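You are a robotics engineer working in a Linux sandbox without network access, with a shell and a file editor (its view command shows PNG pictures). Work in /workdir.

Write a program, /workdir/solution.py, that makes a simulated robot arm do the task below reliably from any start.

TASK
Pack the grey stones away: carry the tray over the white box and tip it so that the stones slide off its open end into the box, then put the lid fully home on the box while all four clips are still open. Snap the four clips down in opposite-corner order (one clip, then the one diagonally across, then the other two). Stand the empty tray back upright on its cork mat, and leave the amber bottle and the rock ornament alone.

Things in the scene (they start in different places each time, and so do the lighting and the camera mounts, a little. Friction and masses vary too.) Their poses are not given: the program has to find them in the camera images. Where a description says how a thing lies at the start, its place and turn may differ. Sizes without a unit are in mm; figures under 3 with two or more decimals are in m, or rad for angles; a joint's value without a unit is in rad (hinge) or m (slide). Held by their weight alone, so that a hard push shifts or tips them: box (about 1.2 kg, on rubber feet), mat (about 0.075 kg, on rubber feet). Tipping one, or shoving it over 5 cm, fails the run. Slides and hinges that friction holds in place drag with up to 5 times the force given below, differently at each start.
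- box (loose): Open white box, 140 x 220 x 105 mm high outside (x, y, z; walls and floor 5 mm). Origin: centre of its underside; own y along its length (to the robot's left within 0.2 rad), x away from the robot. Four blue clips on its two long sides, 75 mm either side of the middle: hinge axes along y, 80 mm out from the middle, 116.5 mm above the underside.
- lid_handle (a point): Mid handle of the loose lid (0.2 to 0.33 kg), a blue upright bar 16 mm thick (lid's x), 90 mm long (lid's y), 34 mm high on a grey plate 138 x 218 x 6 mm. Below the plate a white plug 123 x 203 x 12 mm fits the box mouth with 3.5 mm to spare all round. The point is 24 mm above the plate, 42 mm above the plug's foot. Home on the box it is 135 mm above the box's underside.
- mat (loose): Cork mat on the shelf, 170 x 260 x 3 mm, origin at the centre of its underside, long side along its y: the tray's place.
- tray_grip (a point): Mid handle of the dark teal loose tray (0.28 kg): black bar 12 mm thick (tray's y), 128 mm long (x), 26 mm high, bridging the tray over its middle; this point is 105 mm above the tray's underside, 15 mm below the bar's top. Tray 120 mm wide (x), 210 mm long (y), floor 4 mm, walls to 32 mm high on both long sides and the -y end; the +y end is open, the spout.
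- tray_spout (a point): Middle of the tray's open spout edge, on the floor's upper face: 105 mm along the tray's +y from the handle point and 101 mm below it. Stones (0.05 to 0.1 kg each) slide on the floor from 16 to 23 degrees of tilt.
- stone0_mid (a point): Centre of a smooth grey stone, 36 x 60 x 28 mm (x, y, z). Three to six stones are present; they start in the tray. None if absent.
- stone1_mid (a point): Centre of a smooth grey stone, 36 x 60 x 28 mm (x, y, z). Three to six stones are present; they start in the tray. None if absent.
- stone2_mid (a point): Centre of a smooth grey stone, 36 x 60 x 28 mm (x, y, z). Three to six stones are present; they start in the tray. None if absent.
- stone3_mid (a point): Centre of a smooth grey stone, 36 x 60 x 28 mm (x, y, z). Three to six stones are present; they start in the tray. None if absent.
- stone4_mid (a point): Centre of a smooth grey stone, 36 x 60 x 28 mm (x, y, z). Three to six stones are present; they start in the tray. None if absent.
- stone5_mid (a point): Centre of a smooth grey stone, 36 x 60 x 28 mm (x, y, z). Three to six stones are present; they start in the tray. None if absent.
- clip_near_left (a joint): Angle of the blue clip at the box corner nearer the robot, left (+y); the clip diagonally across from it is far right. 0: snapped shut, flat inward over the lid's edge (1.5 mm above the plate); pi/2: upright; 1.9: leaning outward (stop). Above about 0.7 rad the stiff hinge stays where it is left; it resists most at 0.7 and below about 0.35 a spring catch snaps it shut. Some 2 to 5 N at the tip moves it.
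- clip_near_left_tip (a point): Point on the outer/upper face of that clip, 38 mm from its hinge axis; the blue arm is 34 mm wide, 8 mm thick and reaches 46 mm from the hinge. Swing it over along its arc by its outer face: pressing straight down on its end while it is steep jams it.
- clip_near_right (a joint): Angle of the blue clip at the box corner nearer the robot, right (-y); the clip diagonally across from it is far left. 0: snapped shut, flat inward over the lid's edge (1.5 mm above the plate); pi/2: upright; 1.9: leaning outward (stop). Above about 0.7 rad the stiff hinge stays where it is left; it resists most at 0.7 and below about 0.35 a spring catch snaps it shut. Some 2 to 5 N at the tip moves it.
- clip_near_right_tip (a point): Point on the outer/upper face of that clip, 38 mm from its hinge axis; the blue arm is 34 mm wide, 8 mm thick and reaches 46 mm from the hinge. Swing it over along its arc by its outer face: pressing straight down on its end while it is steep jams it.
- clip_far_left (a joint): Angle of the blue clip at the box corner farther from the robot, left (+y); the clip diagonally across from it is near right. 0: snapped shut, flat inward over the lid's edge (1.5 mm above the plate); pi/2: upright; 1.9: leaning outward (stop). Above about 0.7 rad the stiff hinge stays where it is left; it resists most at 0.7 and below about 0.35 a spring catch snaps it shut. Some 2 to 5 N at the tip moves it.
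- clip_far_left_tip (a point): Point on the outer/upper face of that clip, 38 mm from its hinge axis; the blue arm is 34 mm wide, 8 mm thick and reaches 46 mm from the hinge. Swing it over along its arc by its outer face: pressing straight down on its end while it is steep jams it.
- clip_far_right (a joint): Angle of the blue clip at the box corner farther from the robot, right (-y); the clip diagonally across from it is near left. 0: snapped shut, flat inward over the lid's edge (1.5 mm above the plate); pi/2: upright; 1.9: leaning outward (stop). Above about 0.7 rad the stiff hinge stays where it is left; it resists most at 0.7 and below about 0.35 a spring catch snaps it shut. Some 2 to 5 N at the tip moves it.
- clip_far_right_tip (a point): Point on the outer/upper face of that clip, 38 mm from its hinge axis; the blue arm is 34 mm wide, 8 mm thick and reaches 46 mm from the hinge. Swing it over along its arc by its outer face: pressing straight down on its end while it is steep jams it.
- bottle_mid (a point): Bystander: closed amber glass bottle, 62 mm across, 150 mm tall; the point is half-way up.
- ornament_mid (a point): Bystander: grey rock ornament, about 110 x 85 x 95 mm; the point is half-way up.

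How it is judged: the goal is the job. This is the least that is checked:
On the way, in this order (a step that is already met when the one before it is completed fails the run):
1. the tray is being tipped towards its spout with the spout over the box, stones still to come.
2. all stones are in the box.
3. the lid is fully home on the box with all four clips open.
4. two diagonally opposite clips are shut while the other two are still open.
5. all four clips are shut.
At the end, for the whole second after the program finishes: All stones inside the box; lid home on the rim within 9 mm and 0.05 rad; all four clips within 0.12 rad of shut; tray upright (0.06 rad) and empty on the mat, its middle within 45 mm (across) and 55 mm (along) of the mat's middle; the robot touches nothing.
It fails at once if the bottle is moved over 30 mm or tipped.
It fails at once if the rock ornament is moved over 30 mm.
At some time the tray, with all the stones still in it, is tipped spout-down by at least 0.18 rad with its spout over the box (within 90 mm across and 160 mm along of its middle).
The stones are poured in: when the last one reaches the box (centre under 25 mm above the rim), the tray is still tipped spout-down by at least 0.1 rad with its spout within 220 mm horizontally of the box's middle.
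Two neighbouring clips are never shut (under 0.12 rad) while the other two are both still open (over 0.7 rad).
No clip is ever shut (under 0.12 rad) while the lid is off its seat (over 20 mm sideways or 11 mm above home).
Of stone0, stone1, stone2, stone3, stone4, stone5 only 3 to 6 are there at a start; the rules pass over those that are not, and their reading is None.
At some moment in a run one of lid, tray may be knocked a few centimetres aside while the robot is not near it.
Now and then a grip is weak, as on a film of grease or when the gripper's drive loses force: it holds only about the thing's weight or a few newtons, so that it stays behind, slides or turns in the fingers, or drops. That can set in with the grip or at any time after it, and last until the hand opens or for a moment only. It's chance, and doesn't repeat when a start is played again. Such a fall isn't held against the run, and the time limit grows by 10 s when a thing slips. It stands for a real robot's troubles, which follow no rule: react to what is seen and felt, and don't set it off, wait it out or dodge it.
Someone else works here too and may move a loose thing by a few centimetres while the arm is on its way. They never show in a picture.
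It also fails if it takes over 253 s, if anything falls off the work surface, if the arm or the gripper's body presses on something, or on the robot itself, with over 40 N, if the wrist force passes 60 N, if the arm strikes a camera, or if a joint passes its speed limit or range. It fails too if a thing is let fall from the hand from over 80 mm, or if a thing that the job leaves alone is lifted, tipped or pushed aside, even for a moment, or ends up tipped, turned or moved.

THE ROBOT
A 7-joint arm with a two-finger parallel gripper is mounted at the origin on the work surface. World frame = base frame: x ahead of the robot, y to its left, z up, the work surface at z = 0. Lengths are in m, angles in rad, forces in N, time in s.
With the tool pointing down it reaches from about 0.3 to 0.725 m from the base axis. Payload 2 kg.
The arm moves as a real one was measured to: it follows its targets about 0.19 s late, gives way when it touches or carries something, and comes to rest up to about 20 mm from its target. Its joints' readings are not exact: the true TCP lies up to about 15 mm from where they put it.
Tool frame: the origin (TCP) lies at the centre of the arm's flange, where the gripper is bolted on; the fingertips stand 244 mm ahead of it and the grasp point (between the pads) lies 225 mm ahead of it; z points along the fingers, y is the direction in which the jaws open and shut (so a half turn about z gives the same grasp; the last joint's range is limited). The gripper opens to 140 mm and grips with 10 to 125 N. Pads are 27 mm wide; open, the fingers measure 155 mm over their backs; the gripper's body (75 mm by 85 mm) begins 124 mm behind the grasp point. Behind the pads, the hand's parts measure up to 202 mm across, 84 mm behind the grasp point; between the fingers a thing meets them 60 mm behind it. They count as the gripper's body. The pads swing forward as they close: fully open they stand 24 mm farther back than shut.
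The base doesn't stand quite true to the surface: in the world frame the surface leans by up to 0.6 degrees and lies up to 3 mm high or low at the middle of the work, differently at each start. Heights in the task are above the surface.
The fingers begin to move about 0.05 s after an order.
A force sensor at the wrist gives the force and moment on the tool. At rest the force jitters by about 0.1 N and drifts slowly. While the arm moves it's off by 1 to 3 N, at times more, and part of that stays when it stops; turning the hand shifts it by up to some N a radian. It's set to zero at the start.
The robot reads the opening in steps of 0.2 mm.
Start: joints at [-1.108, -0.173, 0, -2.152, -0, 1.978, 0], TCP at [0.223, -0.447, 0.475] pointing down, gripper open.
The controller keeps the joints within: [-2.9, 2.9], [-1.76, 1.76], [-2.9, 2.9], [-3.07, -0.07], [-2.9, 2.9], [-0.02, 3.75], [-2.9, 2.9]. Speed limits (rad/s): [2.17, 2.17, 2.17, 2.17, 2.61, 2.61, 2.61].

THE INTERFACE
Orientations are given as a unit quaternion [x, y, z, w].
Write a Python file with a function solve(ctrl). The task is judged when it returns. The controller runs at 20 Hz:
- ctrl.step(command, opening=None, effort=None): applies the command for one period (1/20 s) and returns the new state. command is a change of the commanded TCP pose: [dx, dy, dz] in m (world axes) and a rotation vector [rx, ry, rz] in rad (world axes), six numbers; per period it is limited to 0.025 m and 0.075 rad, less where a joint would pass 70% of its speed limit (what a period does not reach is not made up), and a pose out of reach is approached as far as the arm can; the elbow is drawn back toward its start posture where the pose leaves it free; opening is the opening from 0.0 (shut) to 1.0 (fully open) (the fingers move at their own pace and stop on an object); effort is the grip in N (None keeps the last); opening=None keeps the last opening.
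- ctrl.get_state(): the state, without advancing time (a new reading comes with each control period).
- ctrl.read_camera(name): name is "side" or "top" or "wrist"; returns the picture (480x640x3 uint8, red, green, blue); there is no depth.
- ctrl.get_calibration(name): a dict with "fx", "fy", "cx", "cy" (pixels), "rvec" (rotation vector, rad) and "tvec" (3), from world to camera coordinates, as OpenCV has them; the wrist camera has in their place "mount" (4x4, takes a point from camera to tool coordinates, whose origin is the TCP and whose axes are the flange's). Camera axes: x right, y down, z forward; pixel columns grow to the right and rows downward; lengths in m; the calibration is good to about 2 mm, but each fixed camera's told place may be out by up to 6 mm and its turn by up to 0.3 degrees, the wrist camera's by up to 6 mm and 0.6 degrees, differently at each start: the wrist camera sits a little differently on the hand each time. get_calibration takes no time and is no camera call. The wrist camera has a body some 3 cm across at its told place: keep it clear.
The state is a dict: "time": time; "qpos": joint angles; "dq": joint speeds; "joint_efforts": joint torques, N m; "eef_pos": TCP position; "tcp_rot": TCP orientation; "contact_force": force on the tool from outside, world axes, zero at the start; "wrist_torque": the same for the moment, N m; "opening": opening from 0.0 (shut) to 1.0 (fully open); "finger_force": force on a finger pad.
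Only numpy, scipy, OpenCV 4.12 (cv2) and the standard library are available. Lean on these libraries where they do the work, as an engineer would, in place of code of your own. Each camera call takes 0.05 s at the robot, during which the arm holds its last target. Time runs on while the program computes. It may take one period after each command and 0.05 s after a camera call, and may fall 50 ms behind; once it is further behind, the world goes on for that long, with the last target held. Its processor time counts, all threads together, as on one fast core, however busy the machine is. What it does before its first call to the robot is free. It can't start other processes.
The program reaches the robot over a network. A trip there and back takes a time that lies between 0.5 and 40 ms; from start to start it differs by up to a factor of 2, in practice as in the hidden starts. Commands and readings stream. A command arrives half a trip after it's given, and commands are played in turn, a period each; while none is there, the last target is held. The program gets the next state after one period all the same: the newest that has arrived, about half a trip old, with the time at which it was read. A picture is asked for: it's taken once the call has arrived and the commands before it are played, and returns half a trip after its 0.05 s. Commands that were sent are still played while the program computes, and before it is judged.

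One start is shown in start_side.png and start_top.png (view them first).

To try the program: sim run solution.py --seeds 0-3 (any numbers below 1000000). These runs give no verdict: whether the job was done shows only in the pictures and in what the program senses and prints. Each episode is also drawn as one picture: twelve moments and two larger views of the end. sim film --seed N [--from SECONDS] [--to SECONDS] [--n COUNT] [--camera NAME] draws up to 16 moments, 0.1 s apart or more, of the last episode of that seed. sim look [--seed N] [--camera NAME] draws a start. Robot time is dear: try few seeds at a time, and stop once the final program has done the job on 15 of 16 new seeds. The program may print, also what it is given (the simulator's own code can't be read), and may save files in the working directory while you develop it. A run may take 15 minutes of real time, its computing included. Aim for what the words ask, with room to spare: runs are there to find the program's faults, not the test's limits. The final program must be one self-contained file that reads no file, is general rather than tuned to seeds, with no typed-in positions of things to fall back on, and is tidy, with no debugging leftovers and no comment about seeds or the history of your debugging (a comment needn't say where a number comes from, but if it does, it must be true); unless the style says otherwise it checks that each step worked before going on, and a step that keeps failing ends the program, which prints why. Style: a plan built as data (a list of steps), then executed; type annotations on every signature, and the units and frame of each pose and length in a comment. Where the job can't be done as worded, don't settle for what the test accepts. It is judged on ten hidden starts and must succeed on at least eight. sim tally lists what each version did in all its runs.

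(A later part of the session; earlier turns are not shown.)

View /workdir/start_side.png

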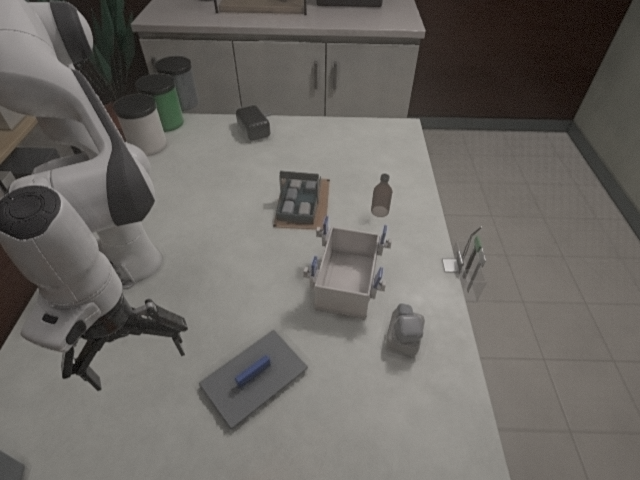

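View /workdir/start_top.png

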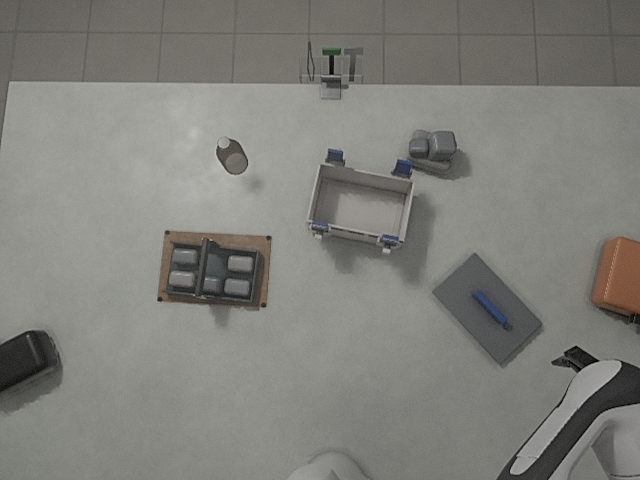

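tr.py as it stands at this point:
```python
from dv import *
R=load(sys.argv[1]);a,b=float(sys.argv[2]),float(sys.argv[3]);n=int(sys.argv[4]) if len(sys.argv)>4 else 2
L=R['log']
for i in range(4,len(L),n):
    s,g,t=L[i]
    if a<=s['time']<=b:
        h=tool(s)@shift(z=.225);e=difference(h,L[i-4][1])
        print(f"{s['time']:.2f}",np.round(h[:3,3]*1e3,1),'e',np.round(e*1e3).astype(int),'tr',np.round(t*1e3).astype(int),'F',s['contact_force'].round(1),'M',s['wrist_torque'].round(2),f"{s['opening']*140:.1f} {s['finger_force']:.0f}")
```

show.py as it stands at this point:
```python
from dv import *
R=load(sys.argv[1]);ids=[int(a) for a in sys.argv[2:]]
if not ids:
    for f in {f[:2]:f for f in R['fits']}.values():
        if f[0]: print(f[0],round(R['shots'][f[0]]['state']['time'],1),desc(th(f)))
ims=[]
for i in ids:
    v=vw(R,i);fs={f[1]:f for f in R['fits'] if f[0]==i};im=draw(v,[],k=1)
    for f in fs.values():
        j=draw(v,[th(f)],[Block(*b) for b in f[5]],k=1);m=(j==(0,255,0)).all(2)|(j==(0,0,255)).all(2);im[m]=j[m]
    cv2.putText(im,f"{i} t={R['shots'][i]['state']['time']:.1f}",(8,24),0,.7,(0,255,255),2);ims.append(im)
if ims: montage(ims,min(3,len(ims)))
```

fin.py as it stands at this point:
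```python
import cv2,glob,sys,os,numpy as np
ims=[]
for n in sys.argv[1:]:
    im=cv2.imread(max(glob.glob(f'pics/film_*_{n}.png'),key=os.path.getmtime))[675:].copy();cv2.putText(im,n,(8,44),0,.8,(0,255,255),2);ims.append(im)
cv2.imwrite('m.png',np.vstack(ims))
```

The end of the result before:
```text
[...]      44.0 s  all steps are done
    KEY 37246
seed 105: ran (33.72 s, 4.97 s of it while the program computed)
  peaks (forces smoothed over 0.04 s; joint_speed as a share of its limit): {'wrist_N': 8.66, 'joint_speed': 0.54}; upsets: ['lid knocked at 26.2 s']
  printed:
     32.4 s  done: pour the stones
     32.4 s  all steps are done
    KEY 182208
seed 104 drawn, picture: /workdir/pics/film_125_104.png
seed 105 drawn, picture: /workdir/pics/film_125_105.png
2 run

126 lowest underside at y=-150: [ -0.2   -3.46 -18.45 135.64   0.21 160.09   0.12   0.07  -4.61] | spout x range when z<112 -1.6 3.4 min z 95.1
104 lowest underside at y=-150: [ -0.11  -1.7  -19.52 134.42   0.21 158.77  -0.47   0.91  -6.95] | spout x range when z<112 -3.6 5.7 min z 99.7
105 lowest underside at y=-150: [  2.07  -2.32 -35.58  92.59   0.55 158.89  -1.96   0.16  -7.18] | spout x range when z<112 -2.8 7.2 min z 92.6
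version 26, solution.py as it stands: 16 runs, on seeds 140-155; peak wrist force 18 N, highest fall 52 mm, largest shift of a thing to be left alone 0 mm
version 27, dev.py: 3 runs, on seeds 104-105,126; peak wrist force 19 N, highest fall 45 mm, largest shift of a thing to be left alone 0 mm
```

```bash
cd /workdir && python3 - <<'P'
import sys;sys.argv=['x','104'];exec(open('a27.py').read())
L=R['log'];f=np.array([np.linalg.norm(l[0]['contact_force']) for l in L]);print('peak',f.max(),L[f.argmax()][0]['time'],'pour at',s['time'])
print(r[(r[:,0]>.6)&(r[:,0]<3)][::2].round(2))
sys.argv=['x','105'];exec(open('a27.py').read());print(r[(r[:,0]>.6)&(r[:,0]<3.4)][::2].round(2))
P
```

```text
104 lowest underside at y=-150: [ -0.11  -1.7  -19.52 134.42   0.21 158.77  -0.47   0.91  -6.95] | spout x range when z<112 -3.6 5.7 min z 99.7
peak 19.944373483904528 28.9417 pour at 38.8917
[[  0.63   0.34 -20.18 135.99   0.22 160.44  -0.11   0.51  -6.92]
 [  0.73   2.03 -20.08 138.07   0.22 162.56   0.44   0.96  -6.97]
 [  0.83   2.32 -20.29 139.41   0.22 164.05  -0.39   0.98  -6.84]
 [  0.93   1.67 -21.67 139.33   0.23 164.74  -0.46   0.57  -7.08]
 [  1.03   0.77 -24.73 137.1    0.25 164.76   0.02  -0.31  -6.84]
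 [  1.13  -0.33 -28.18 132.46   0.29 164.35  -0.41  -0.5   -6.24]
 [  1.23  -1.56 -30.56 125.66   0.34 163.72  -0.4    0.05  -6.61]
 [  1.33  -2.84 -31.29 117.34   0.4  163.06  -0.14  -0.31  -6.7 ]
 [  1.43  -3.63 -30.96 108.95   0.45 162.82  -0.1    0.51  -6.75]
 [  1.53  -2.38 -31.98 104.54   0.5  165.4    0.07   1.62   0.86]
 [  1.63  -2.64 -30.62 105.44   0.53 171.58  -1.16   1.51  -2.3 ]
 [  1.73  -2.35 -30.79 105.41   0.55 173.83  -0.84   1.98  -1.11]
 [  1.83  -1.65 -32.01 105.62   0.55 173.86   0.19   0.96  -3.49]
 [  1.93  -0.66 -37.35 104.92   0.56 170.84   0.22   0.52  -3.62]
 [  2.03  -0.39 -42.53 103.85   0.56 167.28   0.33   0.08  -2.69]
 [  2.13  -0.47 -45.25 103.02   0.56 165.04  -0.07  -0.13  -2.92]
 [  2.23  -0.38 -45.94 102.4    0.56 164.13  -0.04  -0.25  -3.05]
 [  2.33   0.36 -45.09 101.81   0.56 164.11   0.25   0.53  -3.14]
 [  2.43   1.33 -43.52 101.18   0.56 164.46  -0.18   0.29  -2.95]
 [  2.53   2.26 -42.06 100.56   0.56 164.76  -0.54   0.34  -2.56]
 [  2.63   3.07 -41.1  100.05   0.56 164.89  -0.55   0.28  -2.83]
 [  2.73   3.67 -40.76  99.72   0.56 164.83  -0.58   0.15  -2.64]
 [  2.83   3.87 -40.97  99.72   0.56 164.81  -0.51   0.16  -3.08]
 [  2.93   3.95 -41.35  99.86   0.57 164.84  -0.48   0.23  -2.97]]
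105 lowest underside at y=-150: [  2.07  -2.32 -35.58  92.59   0.55 158.89  -1.96   0.16  -7.18] | spout x range when z<112 -2.8 7.2 min z 92.6
[[  0.67  -3.06 -20.91 136.28   0.22 160.77  -1.46   0.14  -7.6 ]
 [  0.77  -3.03 -20.92 136.29   0.22 160.78  -1.52   0.08  -7.65]
 [  0.87  -2.86 -20.94 136.31   0.22 160.82  -1.47  -0.03  -7.65]
 [  0.97  -2.23 -20.57 136.4    0.22 161.03  -1.57  -0.24  -7.76]
 [  1.07  -1.55 -19.87 136.5    0.22 161.33  -1.38  -0.13  -7.87]
 [  1.17  -1.31 -19.45 136.49   0.22 161.55  -1.64  -0.07  -7.72]
 [  1.27  -0.73 -20.46 136.33   0.23 162.15  -1.32  -0.48  -7.37]
 [  1.37   0.78 -23.34 134.95   0.25 162.9   -1.34  -0.82  -7.11]
 [  1.47   1.49 -27.17 131.     0.28 162.86  -0.58  -0.68  -7.44]
 [  1.57  -0.13 -30.83 124.69   0.34 162.23  -2.19  -1.1   -6.94]
 [  1.67  -1.45 -32.74 116.88   0.39 161.6   -1.9   -0.4   -7.93]
 [  1.77  -2.24 -33.04 108.48   0.45 161.08  -1.74   0.48  -7.44]
 [  1.87  -2.72 -33.28 100.78   0.5  160.37  -1.55   0.15  -7.44]
 [  1.97  -2.82 -34.08  95.04   0.53 159.34  -1.54   0.37  -8.19]
 [  2.07  -2.32 -35.58  92.59   0.55 158.89  -1.96   0.16  -7.18]
 [  2.17  -1.05 -37.44  94.1    0.56 160.3   -1.59   0.28  -5.37]
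 [  2.27   1.94 -39.89  98.18   0.56 163.27  -1.28  -0.03  -3.97]
 [  2.37   5.43 -41.47 102.6    0.56 166.78  -1.23   0.33  -3.13]
 [  2.47   7.23 -42.4  105.22   0.56 168.95  -1.48   0.8   -3.07]
 [  2.57   7.03 -42.77 105.67   0.56 169.37  -1.17   0.72  -4.14]
 [  2.67   6.75 -42.62 105.72   0.56 169.69  -1.06   0.6   -3.91]
 [  2.77   6.56 -42.31 105.75   0.57 170.07  -1.08   0.65  -3.71]
 [  2.87   6.49 -42.05 105.67   0.57 170.28  -1.2    0.69  -3.53]
 [  2.97   6.19 -42.   105.08   0.57 169.87  -1.12   0.94  -3.83]
 [  3.07   5.16 -42.33 103.87   0.57 168.65  -1.19   0.6   -3.86]
 [  3.17   3.66 -42.91 102.45   0.57 167.08  -1.36   0.01  -3.99]
 [  3.27   2.43 -43.45 102.08   0.57 166.49  -1.43   0.32  -3.4 ]
 [  3.37   0.99 -43.09 102.47   0.57 166.77  -1.07  -0.07  -4.47]]
```

```bash
cd /workdir && python3 tr.py 104 28.2 29.8 2; python3 show.py 104 | sed -n 3,12p; cp $(sim film --seed 104 --from 19 --to 45 --n 16 --camera wrist | awk '{print $2}') m.png
```

View /workdir/m.png

```text
28.44 [436.3 312.5 114.3] e [ 0  0  3  1  0 -1] tr [ 0 -1  6 -3 -4 -3] F [-0.3  0.5  0.3] M [-0.02 -0.03 -0.01] 70.0 0
28.54 [436.3 312.5 114.1] e [ 0 -1  2  1  0 -1] tr [ 0 -1  5 -3 -4 -3] F [-0.2  0.7  0.4] M [-0.03 -0.03 -0.01] 70.0 0
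28.64 [436.4 312.5 113.8] e [ 0  0  2  1  0 -1] tr [ 0 -1  5 -3 -4 -3] F [-0.6  0.3  0.4] M [-0.02 -0.03 -0.  ] 70.0 0
28.74 [436.4 312.6 113.5] e [ 0  0  2  1  0 -1] tr [ 0 -1  5 -3 -4 -3] F [-0.2  0.5  0.1] M [-0.01 -0.03 -0.01] 60.2 0
28.84 [436.5 312.6 113.2] e [ 0  0  1  1  0 -1] tr [ 0 -1  5 -3 -4 -3] F [-0.2  0.5  0.2] M [-0.02 -0.03 -0.01] 35.1 0
28.94 [436.5 312.5 113. ] e [ 0 -1  1  1  0  0] tr [ 0 -1  5 -3 -4 -3] F [-6.  -4.7 18.4] M [-1.15  1.87  0.48] 10.7 39
29.04 [436.9 312.5 113.2] e [ 0 -1  2  1 -2  0] tr [ 0 -1  5 -3 -4 -3] F [-1.6 -0.8  2.3] M [-0.27  0.38 -0.02] 9.8 79
29.14 [436.9 312.5 113.2] e [ 0 -1  2  1 -2 -1] tr [ 0 -1  5 -3 -4 -3] F [-1.6 -0.6  3.1] M [-0.19  0.49  0.02] 9.8 79
29.24 [436.9 312.5 113.2] e [ 0 -1  2  1 -2 -1] tr [ 0 -1  5 -3 -4 -3] F [-1.5 -0.5  3.1] M [-0.21  0.47  0.  ] 9.8 79
29.34 [436.8 312.5 113.3] e [ 0 -1  2  1 -2 -1] tr [ 0 -1  4 -3 -4 -3] F [-0.2  0.3 -0.5] M [ 0.06  0.02 -0.02] 9.8 79
29.44 [436.8 312.5 113.4] e [ 0 -1  0  1 -1  0] tr [ 0 -1  4 -3 -4 -3] F [ 0.4  0.9 -5.3] M [ 0.35 -0.29 -0.05] 9.8 78
29.54 [435.7 312.  113.9] e [-1 -1 -3 -2  3  0] tr [ 0 -1  5 -3 -4 -3] F [-0.1  0.7 -6.7] M [ 0.17 -0.29 -0.04] 9.8 78
29.64 [434.3 311.2 115.7] e [-2 -2 -7 -7  9  0] tr [ 0 -1  6 -2 -4 -3] F [-0.1  0.4 -7.8] M [ 0.03 -0.07 -0.01] 9.8 78
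29.74 [433.4 310.7 119.7] e [ -3  -2 -10 -10  13   1] tr [ 1  0  7 -2 -5 -3] F [-0.2  0.2 -8.1] M [ 0.03 -0.1  -0.02] 9.8 78
3 14.4 tray [437.9 310.7  12.6] yaw -0.099 n [-0.001 -0.002] [] s=0.87
4 16.2 tray [436.5 312.4  13.4] yaw -0.096 n [-0.003  0.001] [] s=0.87
5 18.8 tray [436.  313.2  13.2] yaw -0.096 n [-0.002 -0.001] [] s=0.84
6 24.1 tray [437.6 311.9  12.7] yaw -0.106 n [-0.004 -0.002] [] s=0.87
7 25.7 tray [436.7 312.8  13.7] yaw -0.104 n [-0.002  0.002] [] s=0.87
8 28.3 tray [436.5 313.6  13.4] yaw -0.102 n [-0.002  0.001] [] s=0.85
9 30.6 tray [436. 313.  40.] yaw -0.104 n [-0.023  0.006] [] s=0.94
10 36.4 tray [ 603.3 -139.   194.4] yaw -0.169 n [-0.001  0.001] [] s=0.88
10 36.4 box [622.5 -16.8   6.3] yaw -0.173 n [-0.002  0.004] [1.85 1.7  1.63 1.77] s=0.91
11 38.9 tray [ 600.9 -136.4  161. ] yaw -0.173 n [0.036 0.21 ] [] s=0.90
```

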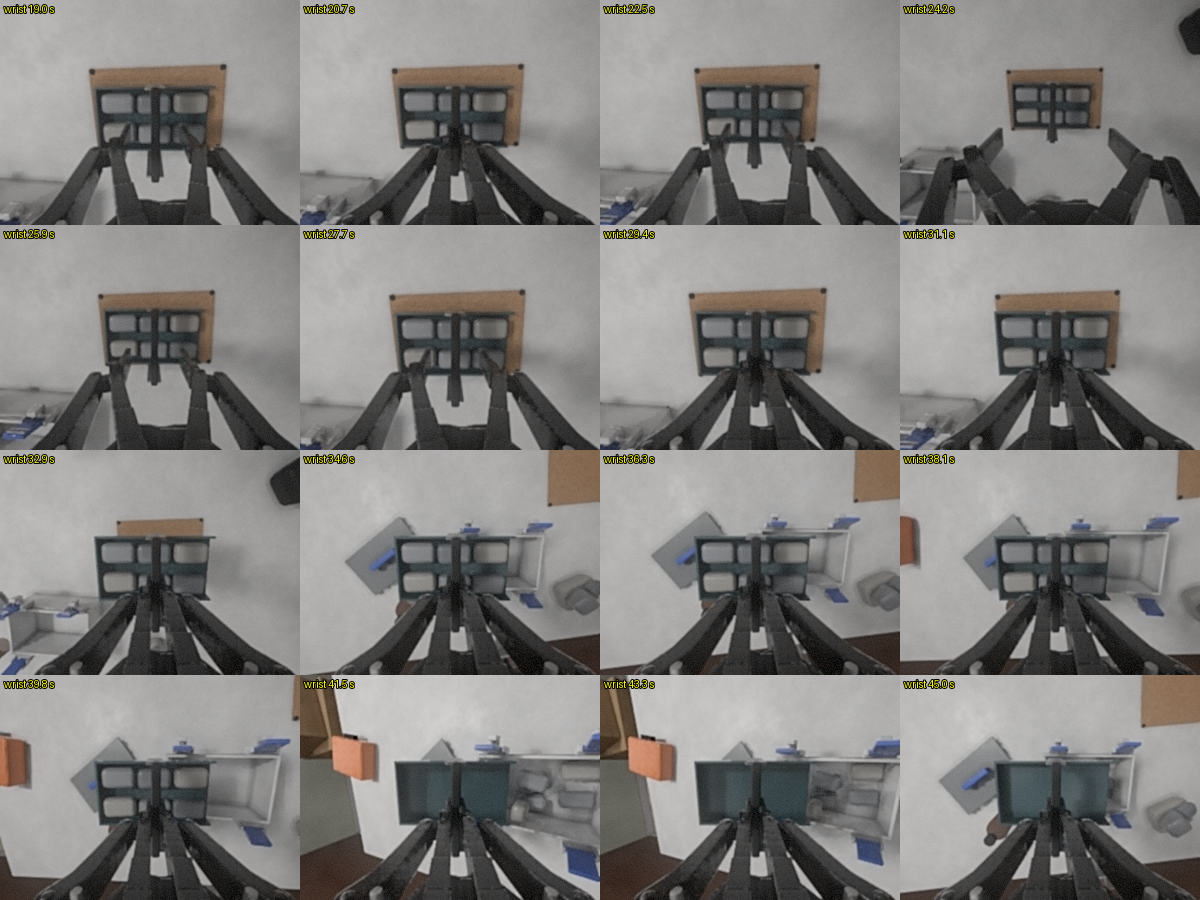

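```bash
cd /workdir && cp solution.py data/solution_v26.txt; cat src/*.py > solution.py; awk 'length>100{print FILENAME": "FNR}' solution.py; grep -c DIPPED solution.py; sed -n '/^def pour_stones/,/^def tray_is_on/p' solution.py; md5sum solution.py; sim run solution.py --seeds 156-159 | grep -v "done: "; python3 fin.py 156 157 158 159; sim tally | tail -1
```

View /workdir/m.png

```text
0
def pour_stones(cell: Cell) -> None:
    """Bring the spout down to the box, then tip the tray briskly: stones that only creep over
    the edge land on end and can stack up above the rim."""
    check_none_spilled(cell, pick_up(cell, "tray"))
    for _ in range(3):
        view = carry(cell, pouring_pose(cell.things["box"], POUR_ABOVE[0], SPOUT[2], 0.0))
        box = cell.locate("box", view, ["tray"], angle_doubt=0.01)
        with contextlib.suppress(Blocked):
            tip_tray(cell, POUR_ABOVE, POUR_READY, 1.6, 6.0)
            cell.pouring_begun = True
            cell.arm.settle()
            again = cell.locate("box", cell.look_at_held(), ["tray"], angle_doubt=0.01)
            if apart(again.pose, box.pose) < 0.01:
                break
    else:
        raise StepFailed("the spout does not get to the mouth of the box")
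    tip_tray(cell, POUR_READY, POUR_STEEP, 1.0)
    cell.arm.settle(0.0, patience=1.0)
    cell.arm.move(shift(z=0.035) @ cell.arm.goal)  # frees a stone that rests on the heap
    seen_while_tipped = stones_in_tray(cell)
    hoist(cell)
    if seen_while_tipped and stones_in_tray(cell):
        raise StepFailed("stones are still in the tray")


def tray_is_on_mat(cell: Cell) -> bool:
5965fcd06424b6958e142af78fb3f0b2  solution.py
seed 156: ran (125.64 s, 11.15 s of it while the program computed)
  peaks (forces smoothed over 0.04 s; joint_speed as a share of its limit): {'wrist_N': 18.12, 'joint_speed': 0.54}; upsets: ['box was moved 20 mm at 63.0 s']
  printed:
     63.8 s  the box is no longer under the lid
    124.1 s  all steps are done
seed 157: ran (125.92 s, 10.6 s of it while the program computed)
  peaks (forces smoothed over 0.04 s; joint_speed as a share of its limit): {'wrist_N': 16.47, 'joint_speed': 0.53}; upsets: ['box was moved 33 mm at 8.7 s', 'lid knocked at 15.4 s']
  printed:
     53.7 s  failed to put the lid on: the grip on the lid has given way (25 N, pads 15 mm apart)
    124.4 s  all steps are done
seed 158: ran (113.71 s, 10.68 s of it while the program computed)
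  peaks (forces smoothed over 0.04 s; joint_speed as a share of its limit): {'wrist_N': 15.63, 'joint_speed': 0.53}; upsets: ['box was moved 27 mm at 10.3 s', 'lid knocked at 15.3 s']
  printed:
    112.0 s  all steps are done
seed 159: ran (195.72 s, 11.68 s of it while the program computed)
  peaks (forces smoothed over 0.04 s; joint_speed as a share of its limit): {'wrist_N': 13.66, 'joint_speed': 0.54}; upsets: ['box was moved 19 mm at 9.0 s', 'tray knocked at 41.5 s']
  printed:
     87.8 s  the plug does not enter the box
    102.7 s  the plug does not enter the box
    124.2 s  failed to put the lid on: the lid does not go home
    194.2 s  all steps are done
seed 156 drawn, picture: /workdir/pics/film_129_156.png
seed 157 drawn, picture: /workdir/pics/film_129_157.png
seed 158 drawn, picture: /workdir/pics/film_129_158.png
seed 159 drawn, picture: /workdir/pics/film_129_159.png
4 run
version 28, solution.py as it stands: 4 runs, on seeds 156-159; peak wrist force 18 N, highest fall 49 mm, largest shift of a thing to be left alone 0 mm
```

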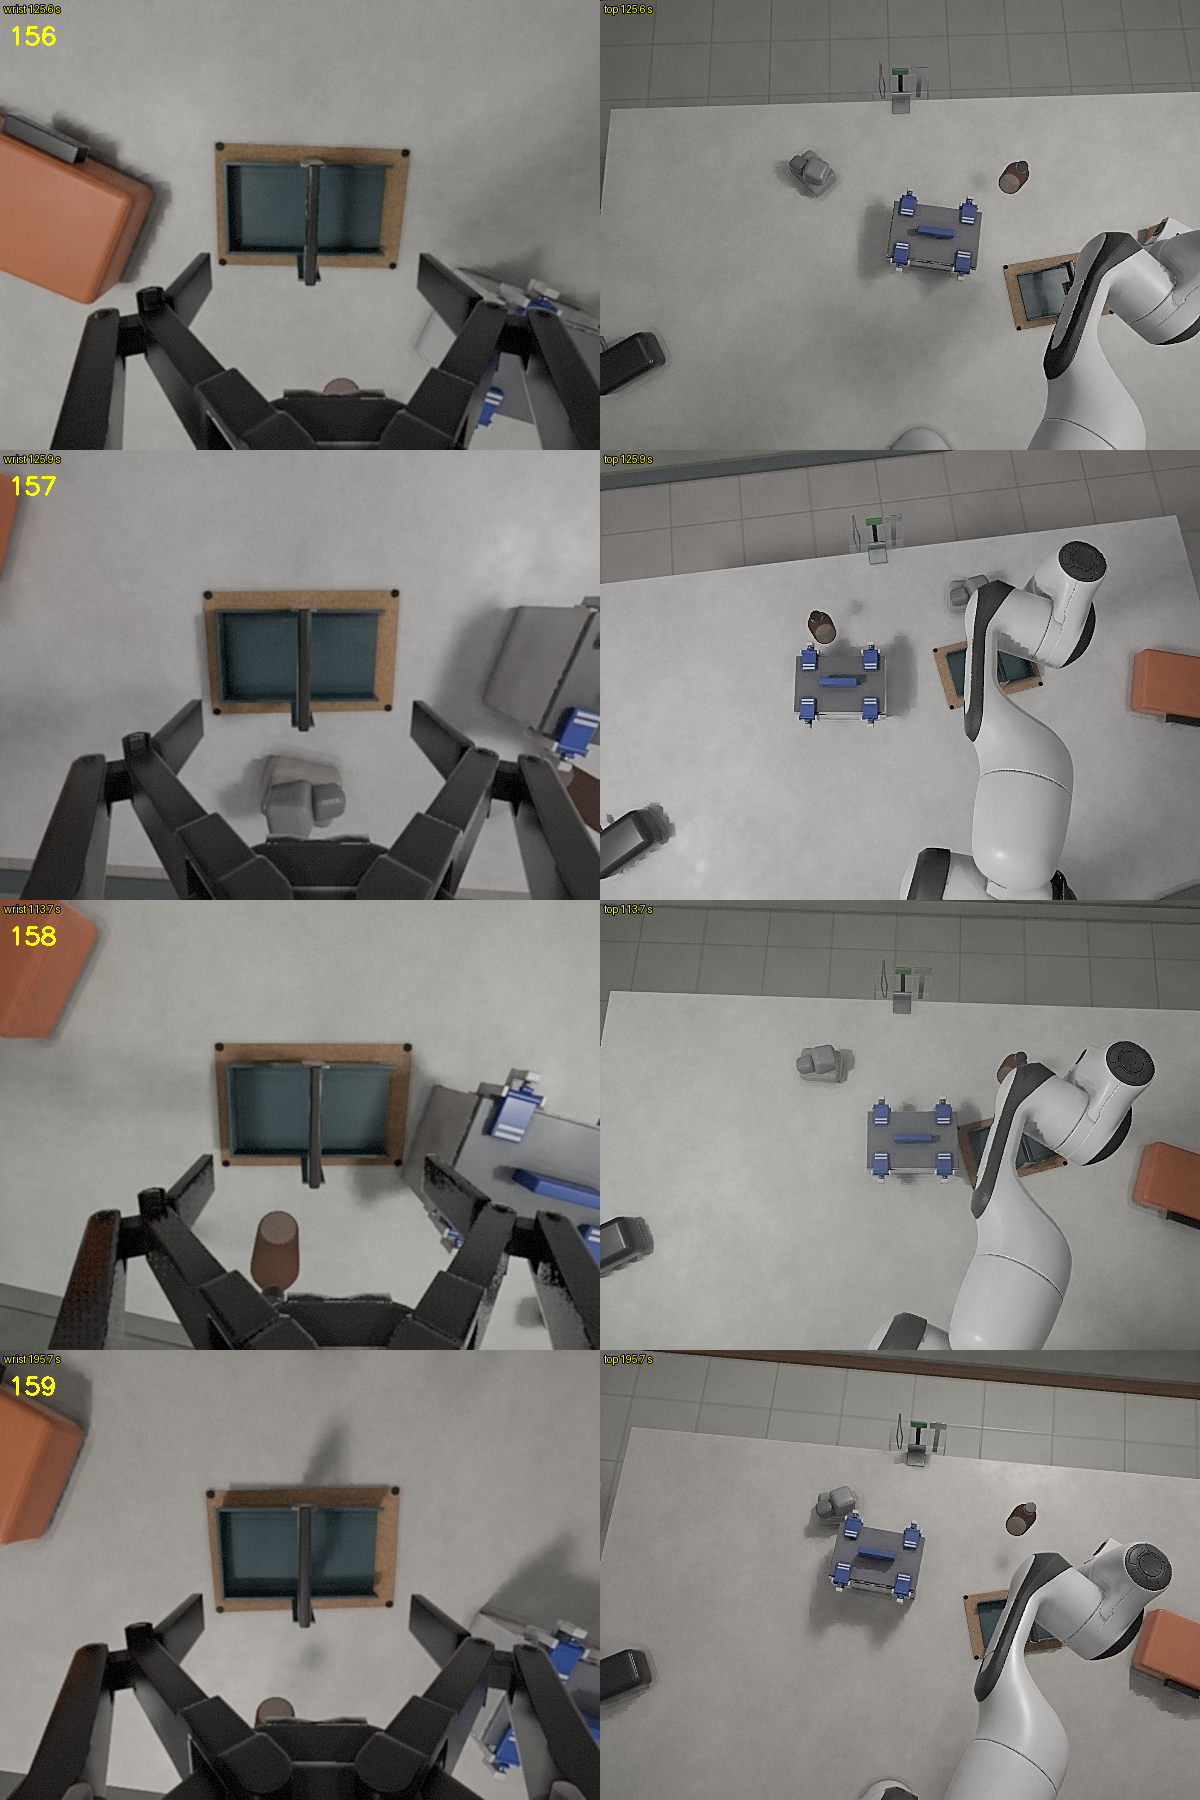

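```bash
cd /workdir && cp $(sim film --seed 159 --from 112 --to 125 --n 12 --camera wrist | awk '{print $2}') m0.png; sim run solution.py --seeds 160-163 | grep -v "done: "; python3 fin.py 160 161 162 163; sim tally | tail -1
```

View /workdir/m0.png

View /workdir/m.png

```text
seed 160: ran (123.08 s, 10.3 s of it while the program computed)
  peaks (forces smoothed over 0.04 s; joint_speed as a share of its limit): {'wrist_N': 13.28, 'joint_speed': 0.5}; upsets: ['box was moved 26 mm at 62.0 s']
  printed:
     62.4 s  the box is no longer under the lid
    121.6 s  all steps are done
seed 161: ran (131.35 s, 9.49 s of it while the program computed)
  peaks (forces smoothed over 0.04 s; joint_speed as a share of its limit): {'wrist_N': 15.5, 'joint_speed': 0.53}; upsets: ['box was moved 34 mm at 7.6 s', 'tray knocked at 38.9 s']
  printed:
    129.8 s  all steps are done
seed 162: ran (115.31 s, 8.76 s of it while the program computed)
  peaks (forces smoothed over 0.04 s; joint_speed as a share of its limit): {'wrist_N': 15.87, 'joint_speed': 0.35}; upsets: ['box was moved 27 mm at 8.2 s']
  printed:
    113.8 s  all steps are done
seed 163: ran (126.67 s, 10.14 s of it while the program computed)
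  peaks (forces smoothed over 0.04 s; joint_speed as a share of its limit): {'wrist_N': 15.05, 'joint_speed': 0.53}
  printed:
     18.3 s  failed to pour the stones: the grip on the tray has given way (14 N, pads 12 mm apart)
    125.0 s  all steps are done
seed 160 drawn, picture: /workdir/pics/film_133_160.png
seed 161 drawn, picture: /workdir/pics/film_133_161.png
seed 162 drawn, picture: /workdir/pics/film_133_162.png
seed 163 drawn, picture: /workdir/pics/film_133_163.png
4 run
version 28, solution.py as it stands: 8 runs, on seeds 156-163; peak wrist force 18 N, highest fall 49 mm, largest shift of a thing to be left alone 0 mm
```

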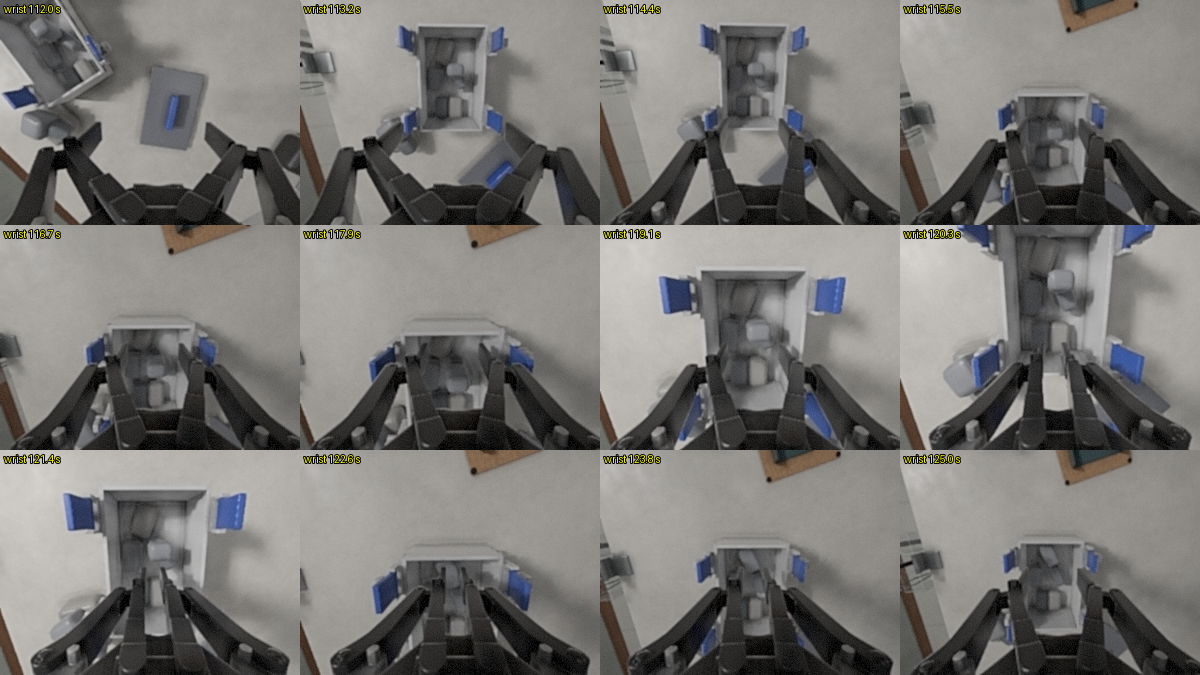

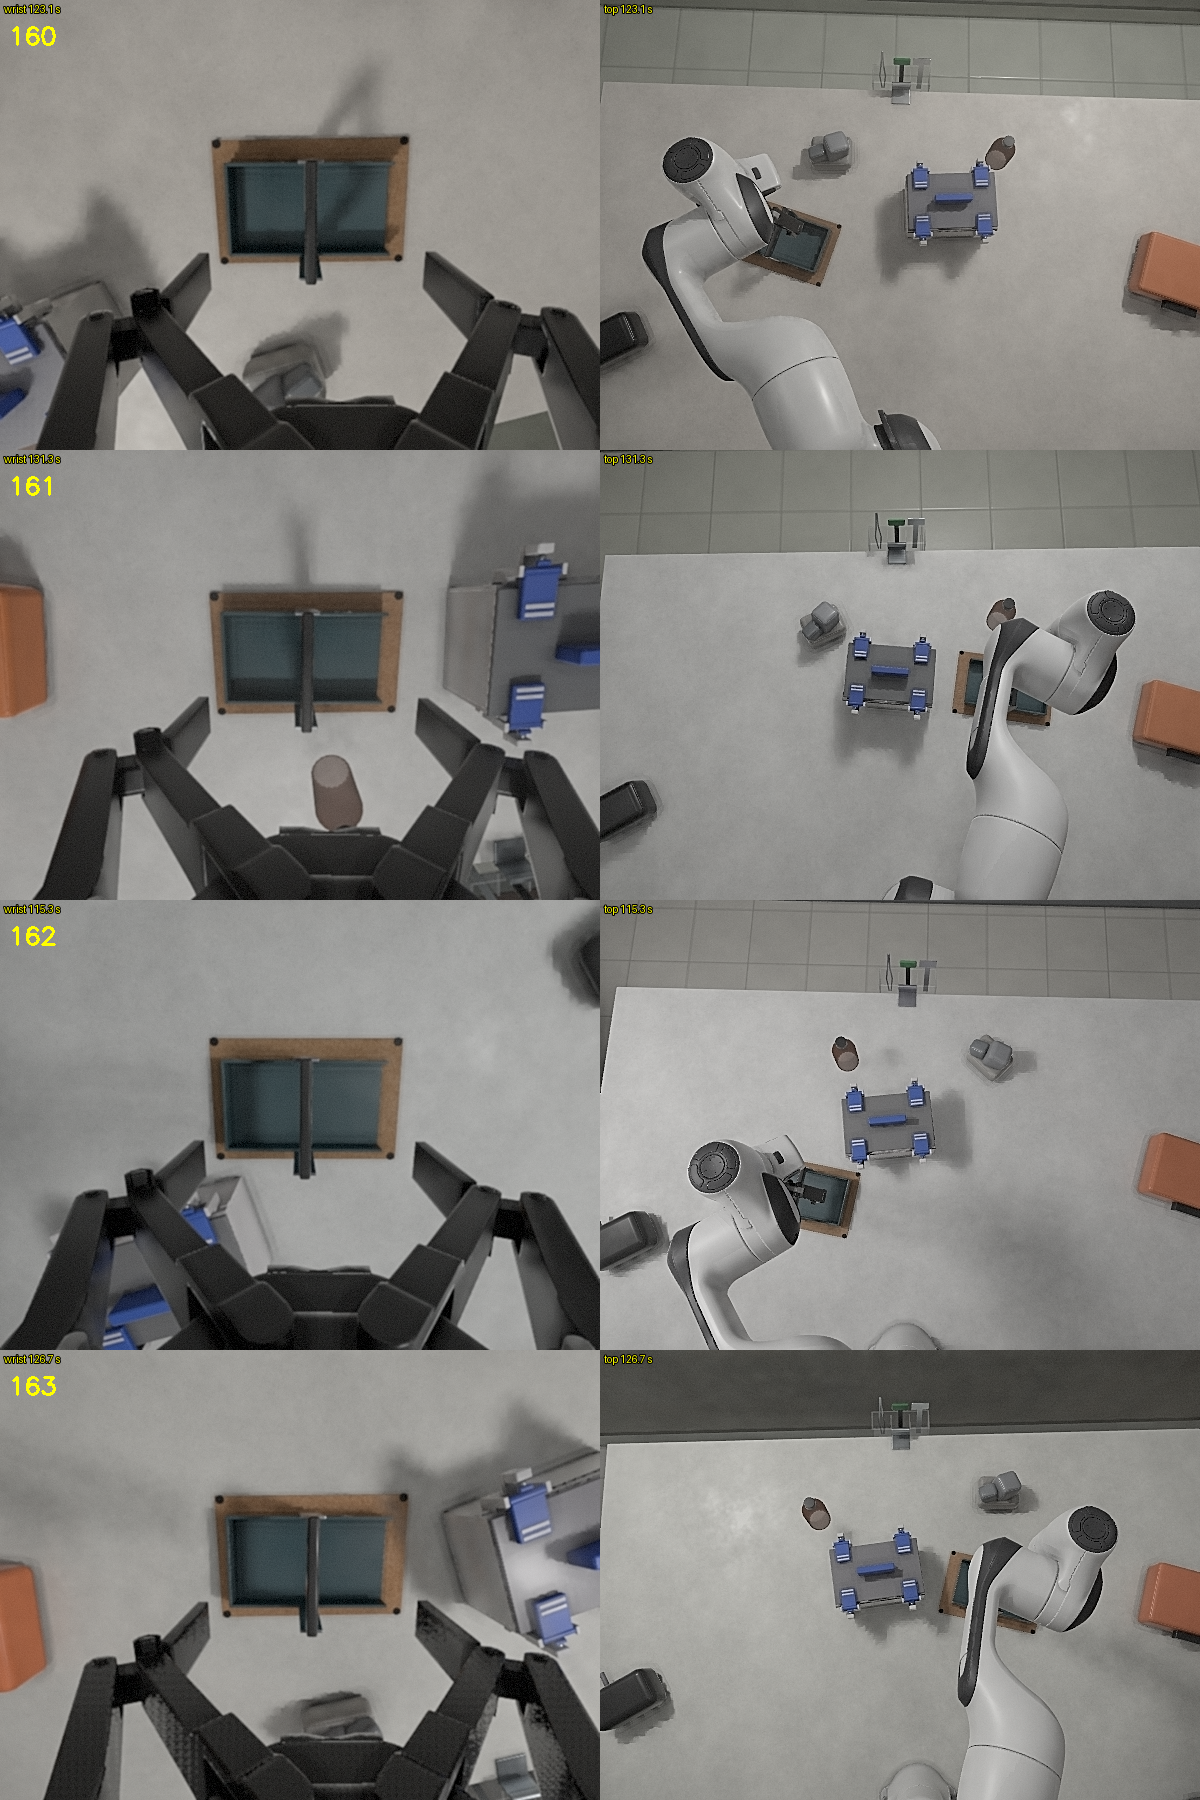

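```bash
cd /workdir && sim run solution.py --seeds 164-167 | grep -v "done: "; python3 fin.py 164 165 166 167; sim tally | tail -1
```

View /workdir/m.png

```text
seed 164: ran (142.27 s, 11.56 s of it while the program computed)
  peaks (forces smoothed over 0.04 s; joint_speed as a share of its limit): {'wrist_N': 12.98, 'joint_speed': 0.53}; upsets: ['tray knocked at 39.5 s']
  printed:
     81.0 s  the lid does not pass between the clips
    140.8 s  all steps are done
seed 165: ran (146.12 s, 10.77 s of it while the program computed)
  peaks (forces smoothed over 0.04 s; joint_speed as a share of its limit): {'wrist_N': 16.97, 'joint_speed': 0.54}; upsets: ['tray knocked at 51.5 s']
  printed:
     19.0 s  failed to pour the stones: the grip on the tray has given way (16 N, pads 12 mm apart)
    144.6 s  all steps are done
seed 166: ran (116.98 s, 8.61 s of it while the program computed)
  peaks (forces smoothed over 0.04 s; joint_speed as a share of its limit): {'wrist_N': 16.59, 'joint_speed': 0.32}; upsets: ['box was moved 27 mm at 7.6 s', 'lid knocked at 113.5 s']
  printed:
    115.5 s  all steps are done
seed 167: ran (137.87 s, 10.57 s of it while the program computed)
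  peaks (forces smoothed over 0.04 s; joint_speed as a share of its limit): {'wrist_N': 16.06, 'joint_speed': 0.55}; upsets: ['tray knocked at 41.2 s']
  printed:
    136.3 s  all steps are done
seed 164 drawn, picture: /workdir/pics/film_137_164.png
seed 165 drawn, picture: /workdir/pics/film_137_165.png
seed 166 drawn, picture: /workdir/pics/film_137_166.png
seed 167 drawn, picture: /workdir/pics/film_137_167.png
4 run
version 28, solution.py as it stands: 12 runs, on seeds 156-167; peak wrist force 18 N, highest fall 59 mm, largest shift of a thing to be left alone 0 mm
```

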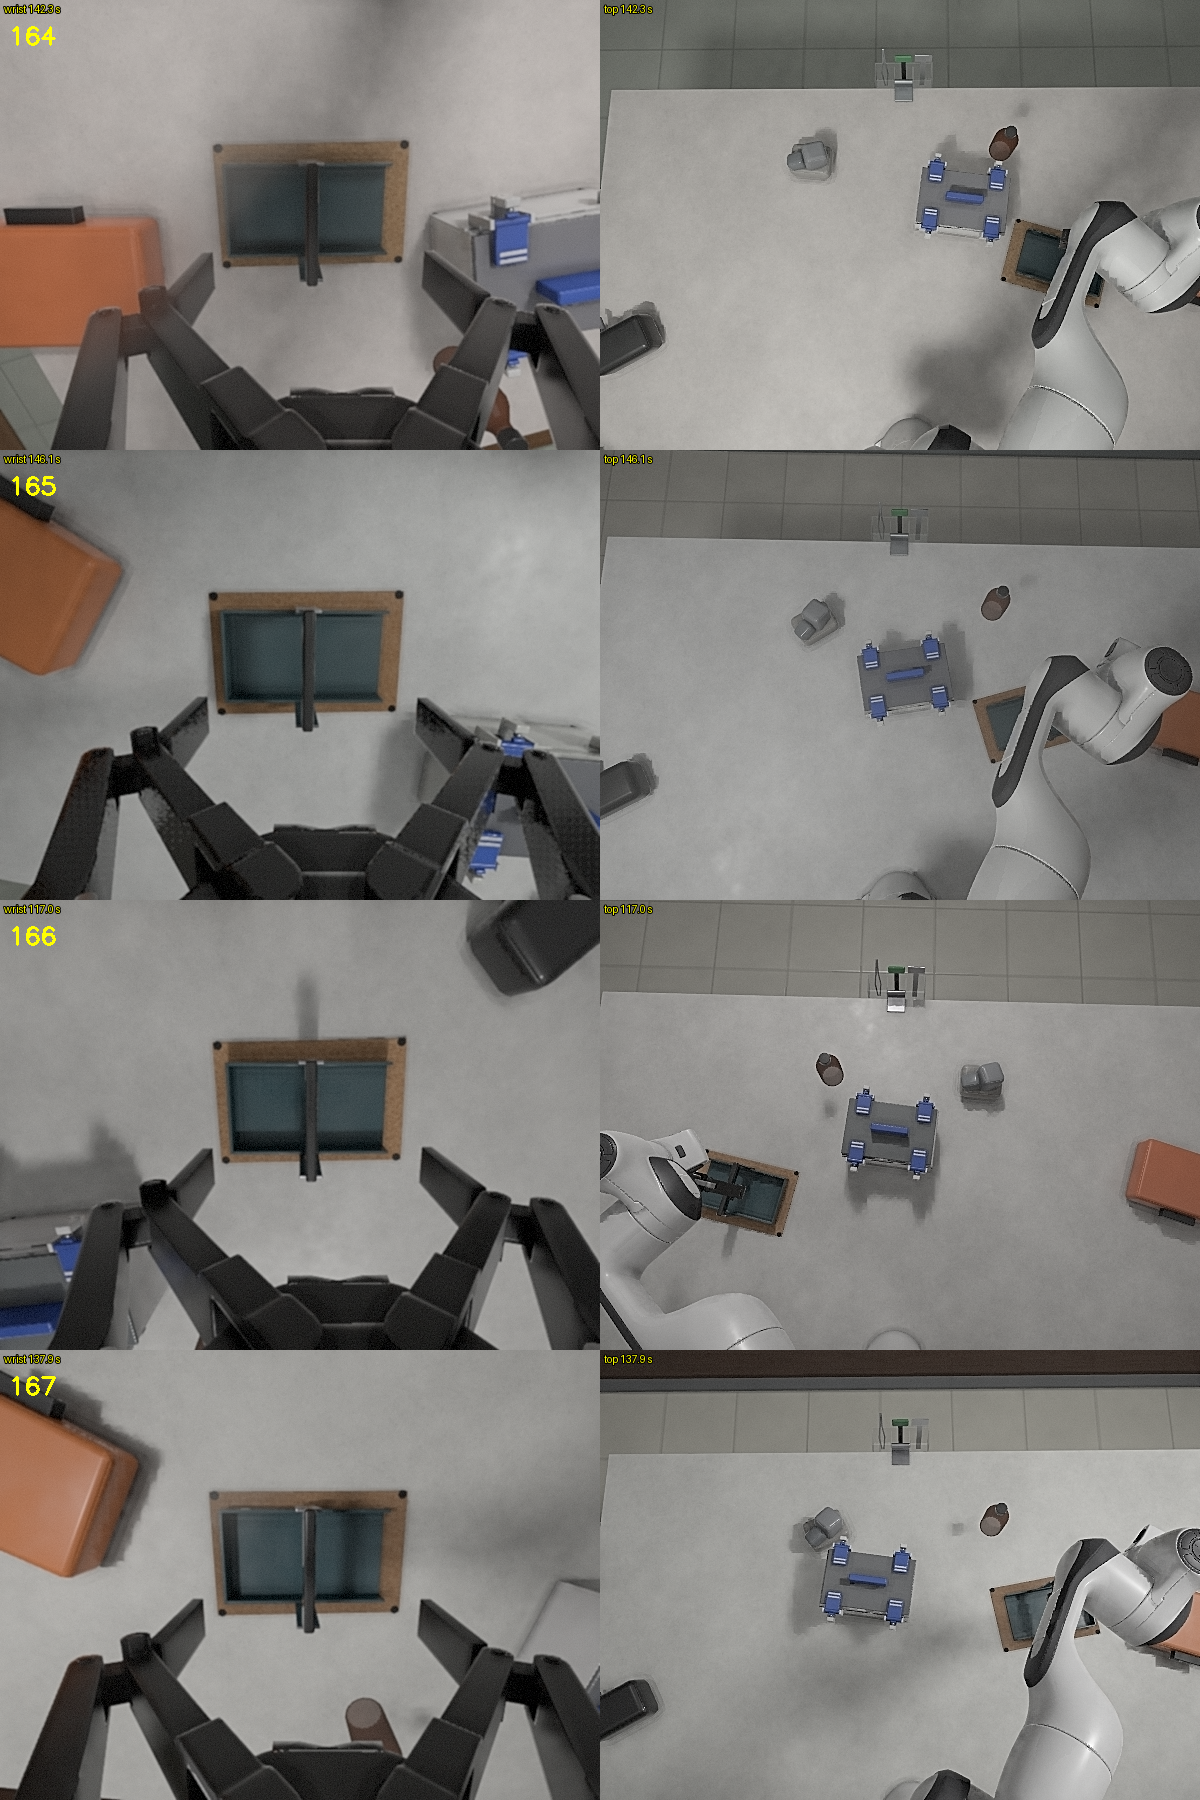

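```bash
cd /workdir && sim run solution.py --seeds 168-171 | grep -v "done: "; python3 fin.py 168 169 170 171; sim tally | tail -1; md5sum solution.py; grep -n -i "seed\|dbg\|debug\|todo" solution.py
```

View /workdir/m.png

```text
seed 168: ran (115.57 s, 10.25 s of it while the program computed)
  peaks (forces smoothed over 0.04 s; joint_speed as a share of its limit): {'wrist_N': 14.62, 'joint_speed': 0.54}
  printed:
    114.0 s  all steps are done
seed 169: ran (118.59 s, 10.03 s of it while the program computed)
  peaks (forces smoothed over 0.04 s; joint_speed as a share of its limit): {'wrist_N': 14.1, 'joint_speed': 0.55}; upsets: ['box was moved 21 mm at 8.2 s', 'lid knocked at 36.1 s']
  printed:
    117.1 s  all steps are done
seed 170: ran (119.57 s, 8.18 s of it while the program computed)
  peaks (forces smoothed over 0.04 s; joint_speed as a share of its limit): {'wrist_N': 16.41, 'joint_speed': 0.54}; upsets: ['lid knocked at 30.5 s']
  printed:
    118.0 s  all steps are done
seed 171: ran (115.71 s, 9.49 s of it while the program computed)
  peaks (forces smoothed over 0.04 s; joint_speed as a share of its limit): {'wrist_N': 15.7, 'joint_speed': 0.53}
  printed:
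    114.2 s  all steps are done
seed 168 drawn, picture: /workdir/pics/film_141_168.png
seed 169 drawn, picture: /workdir/pics/film_141_169.png
seed 170 drawn, picture: /workdir/pics/film_141_170.png
seed 171 drawn, picture: /workdir/pics/film_141_171.png
4 run
version 28, solution.py as it stands: 16 runs, on seeds 156-171; peak wrist force 18 N, highest fall 59 mm, largest shift of a thing to be left alone 0 mm
5965fcd06424b6958e142af78fb3f0b2  solution.py
```

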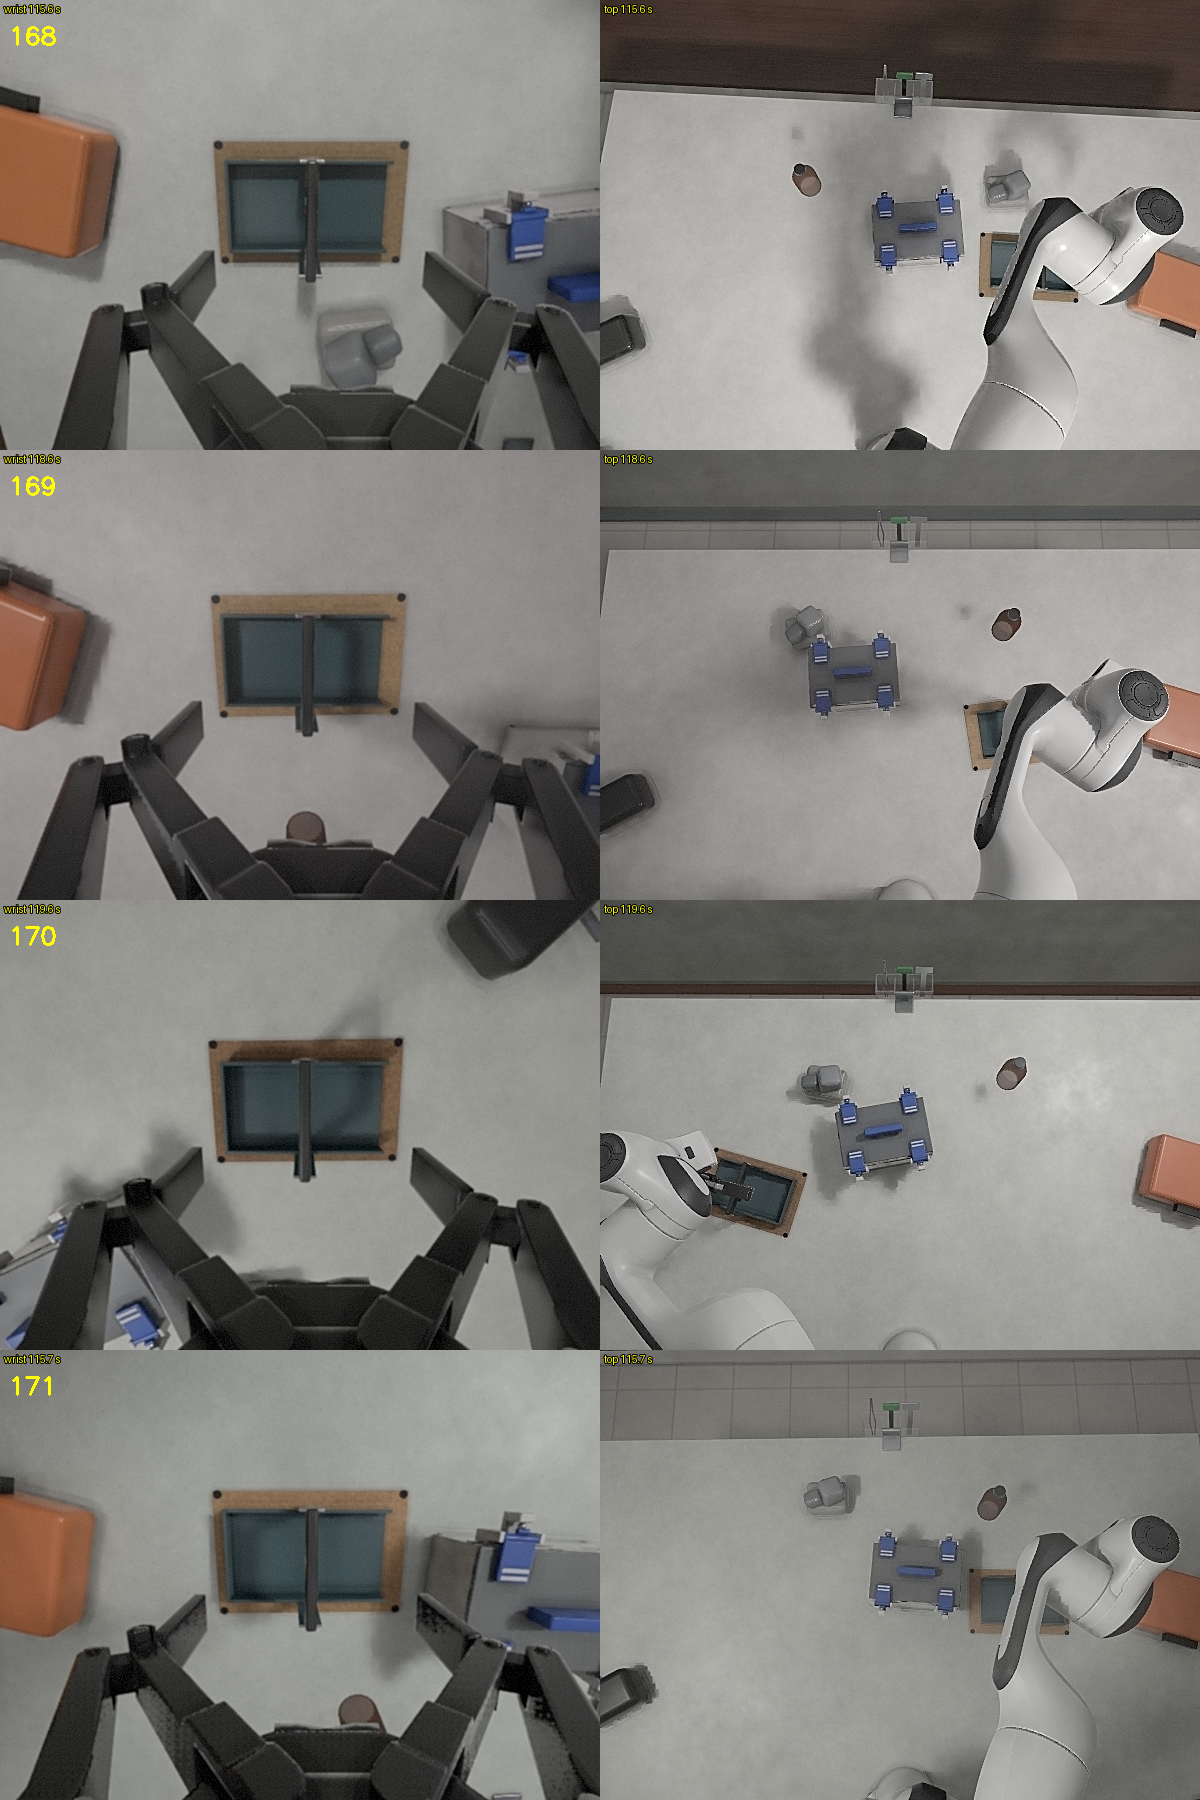

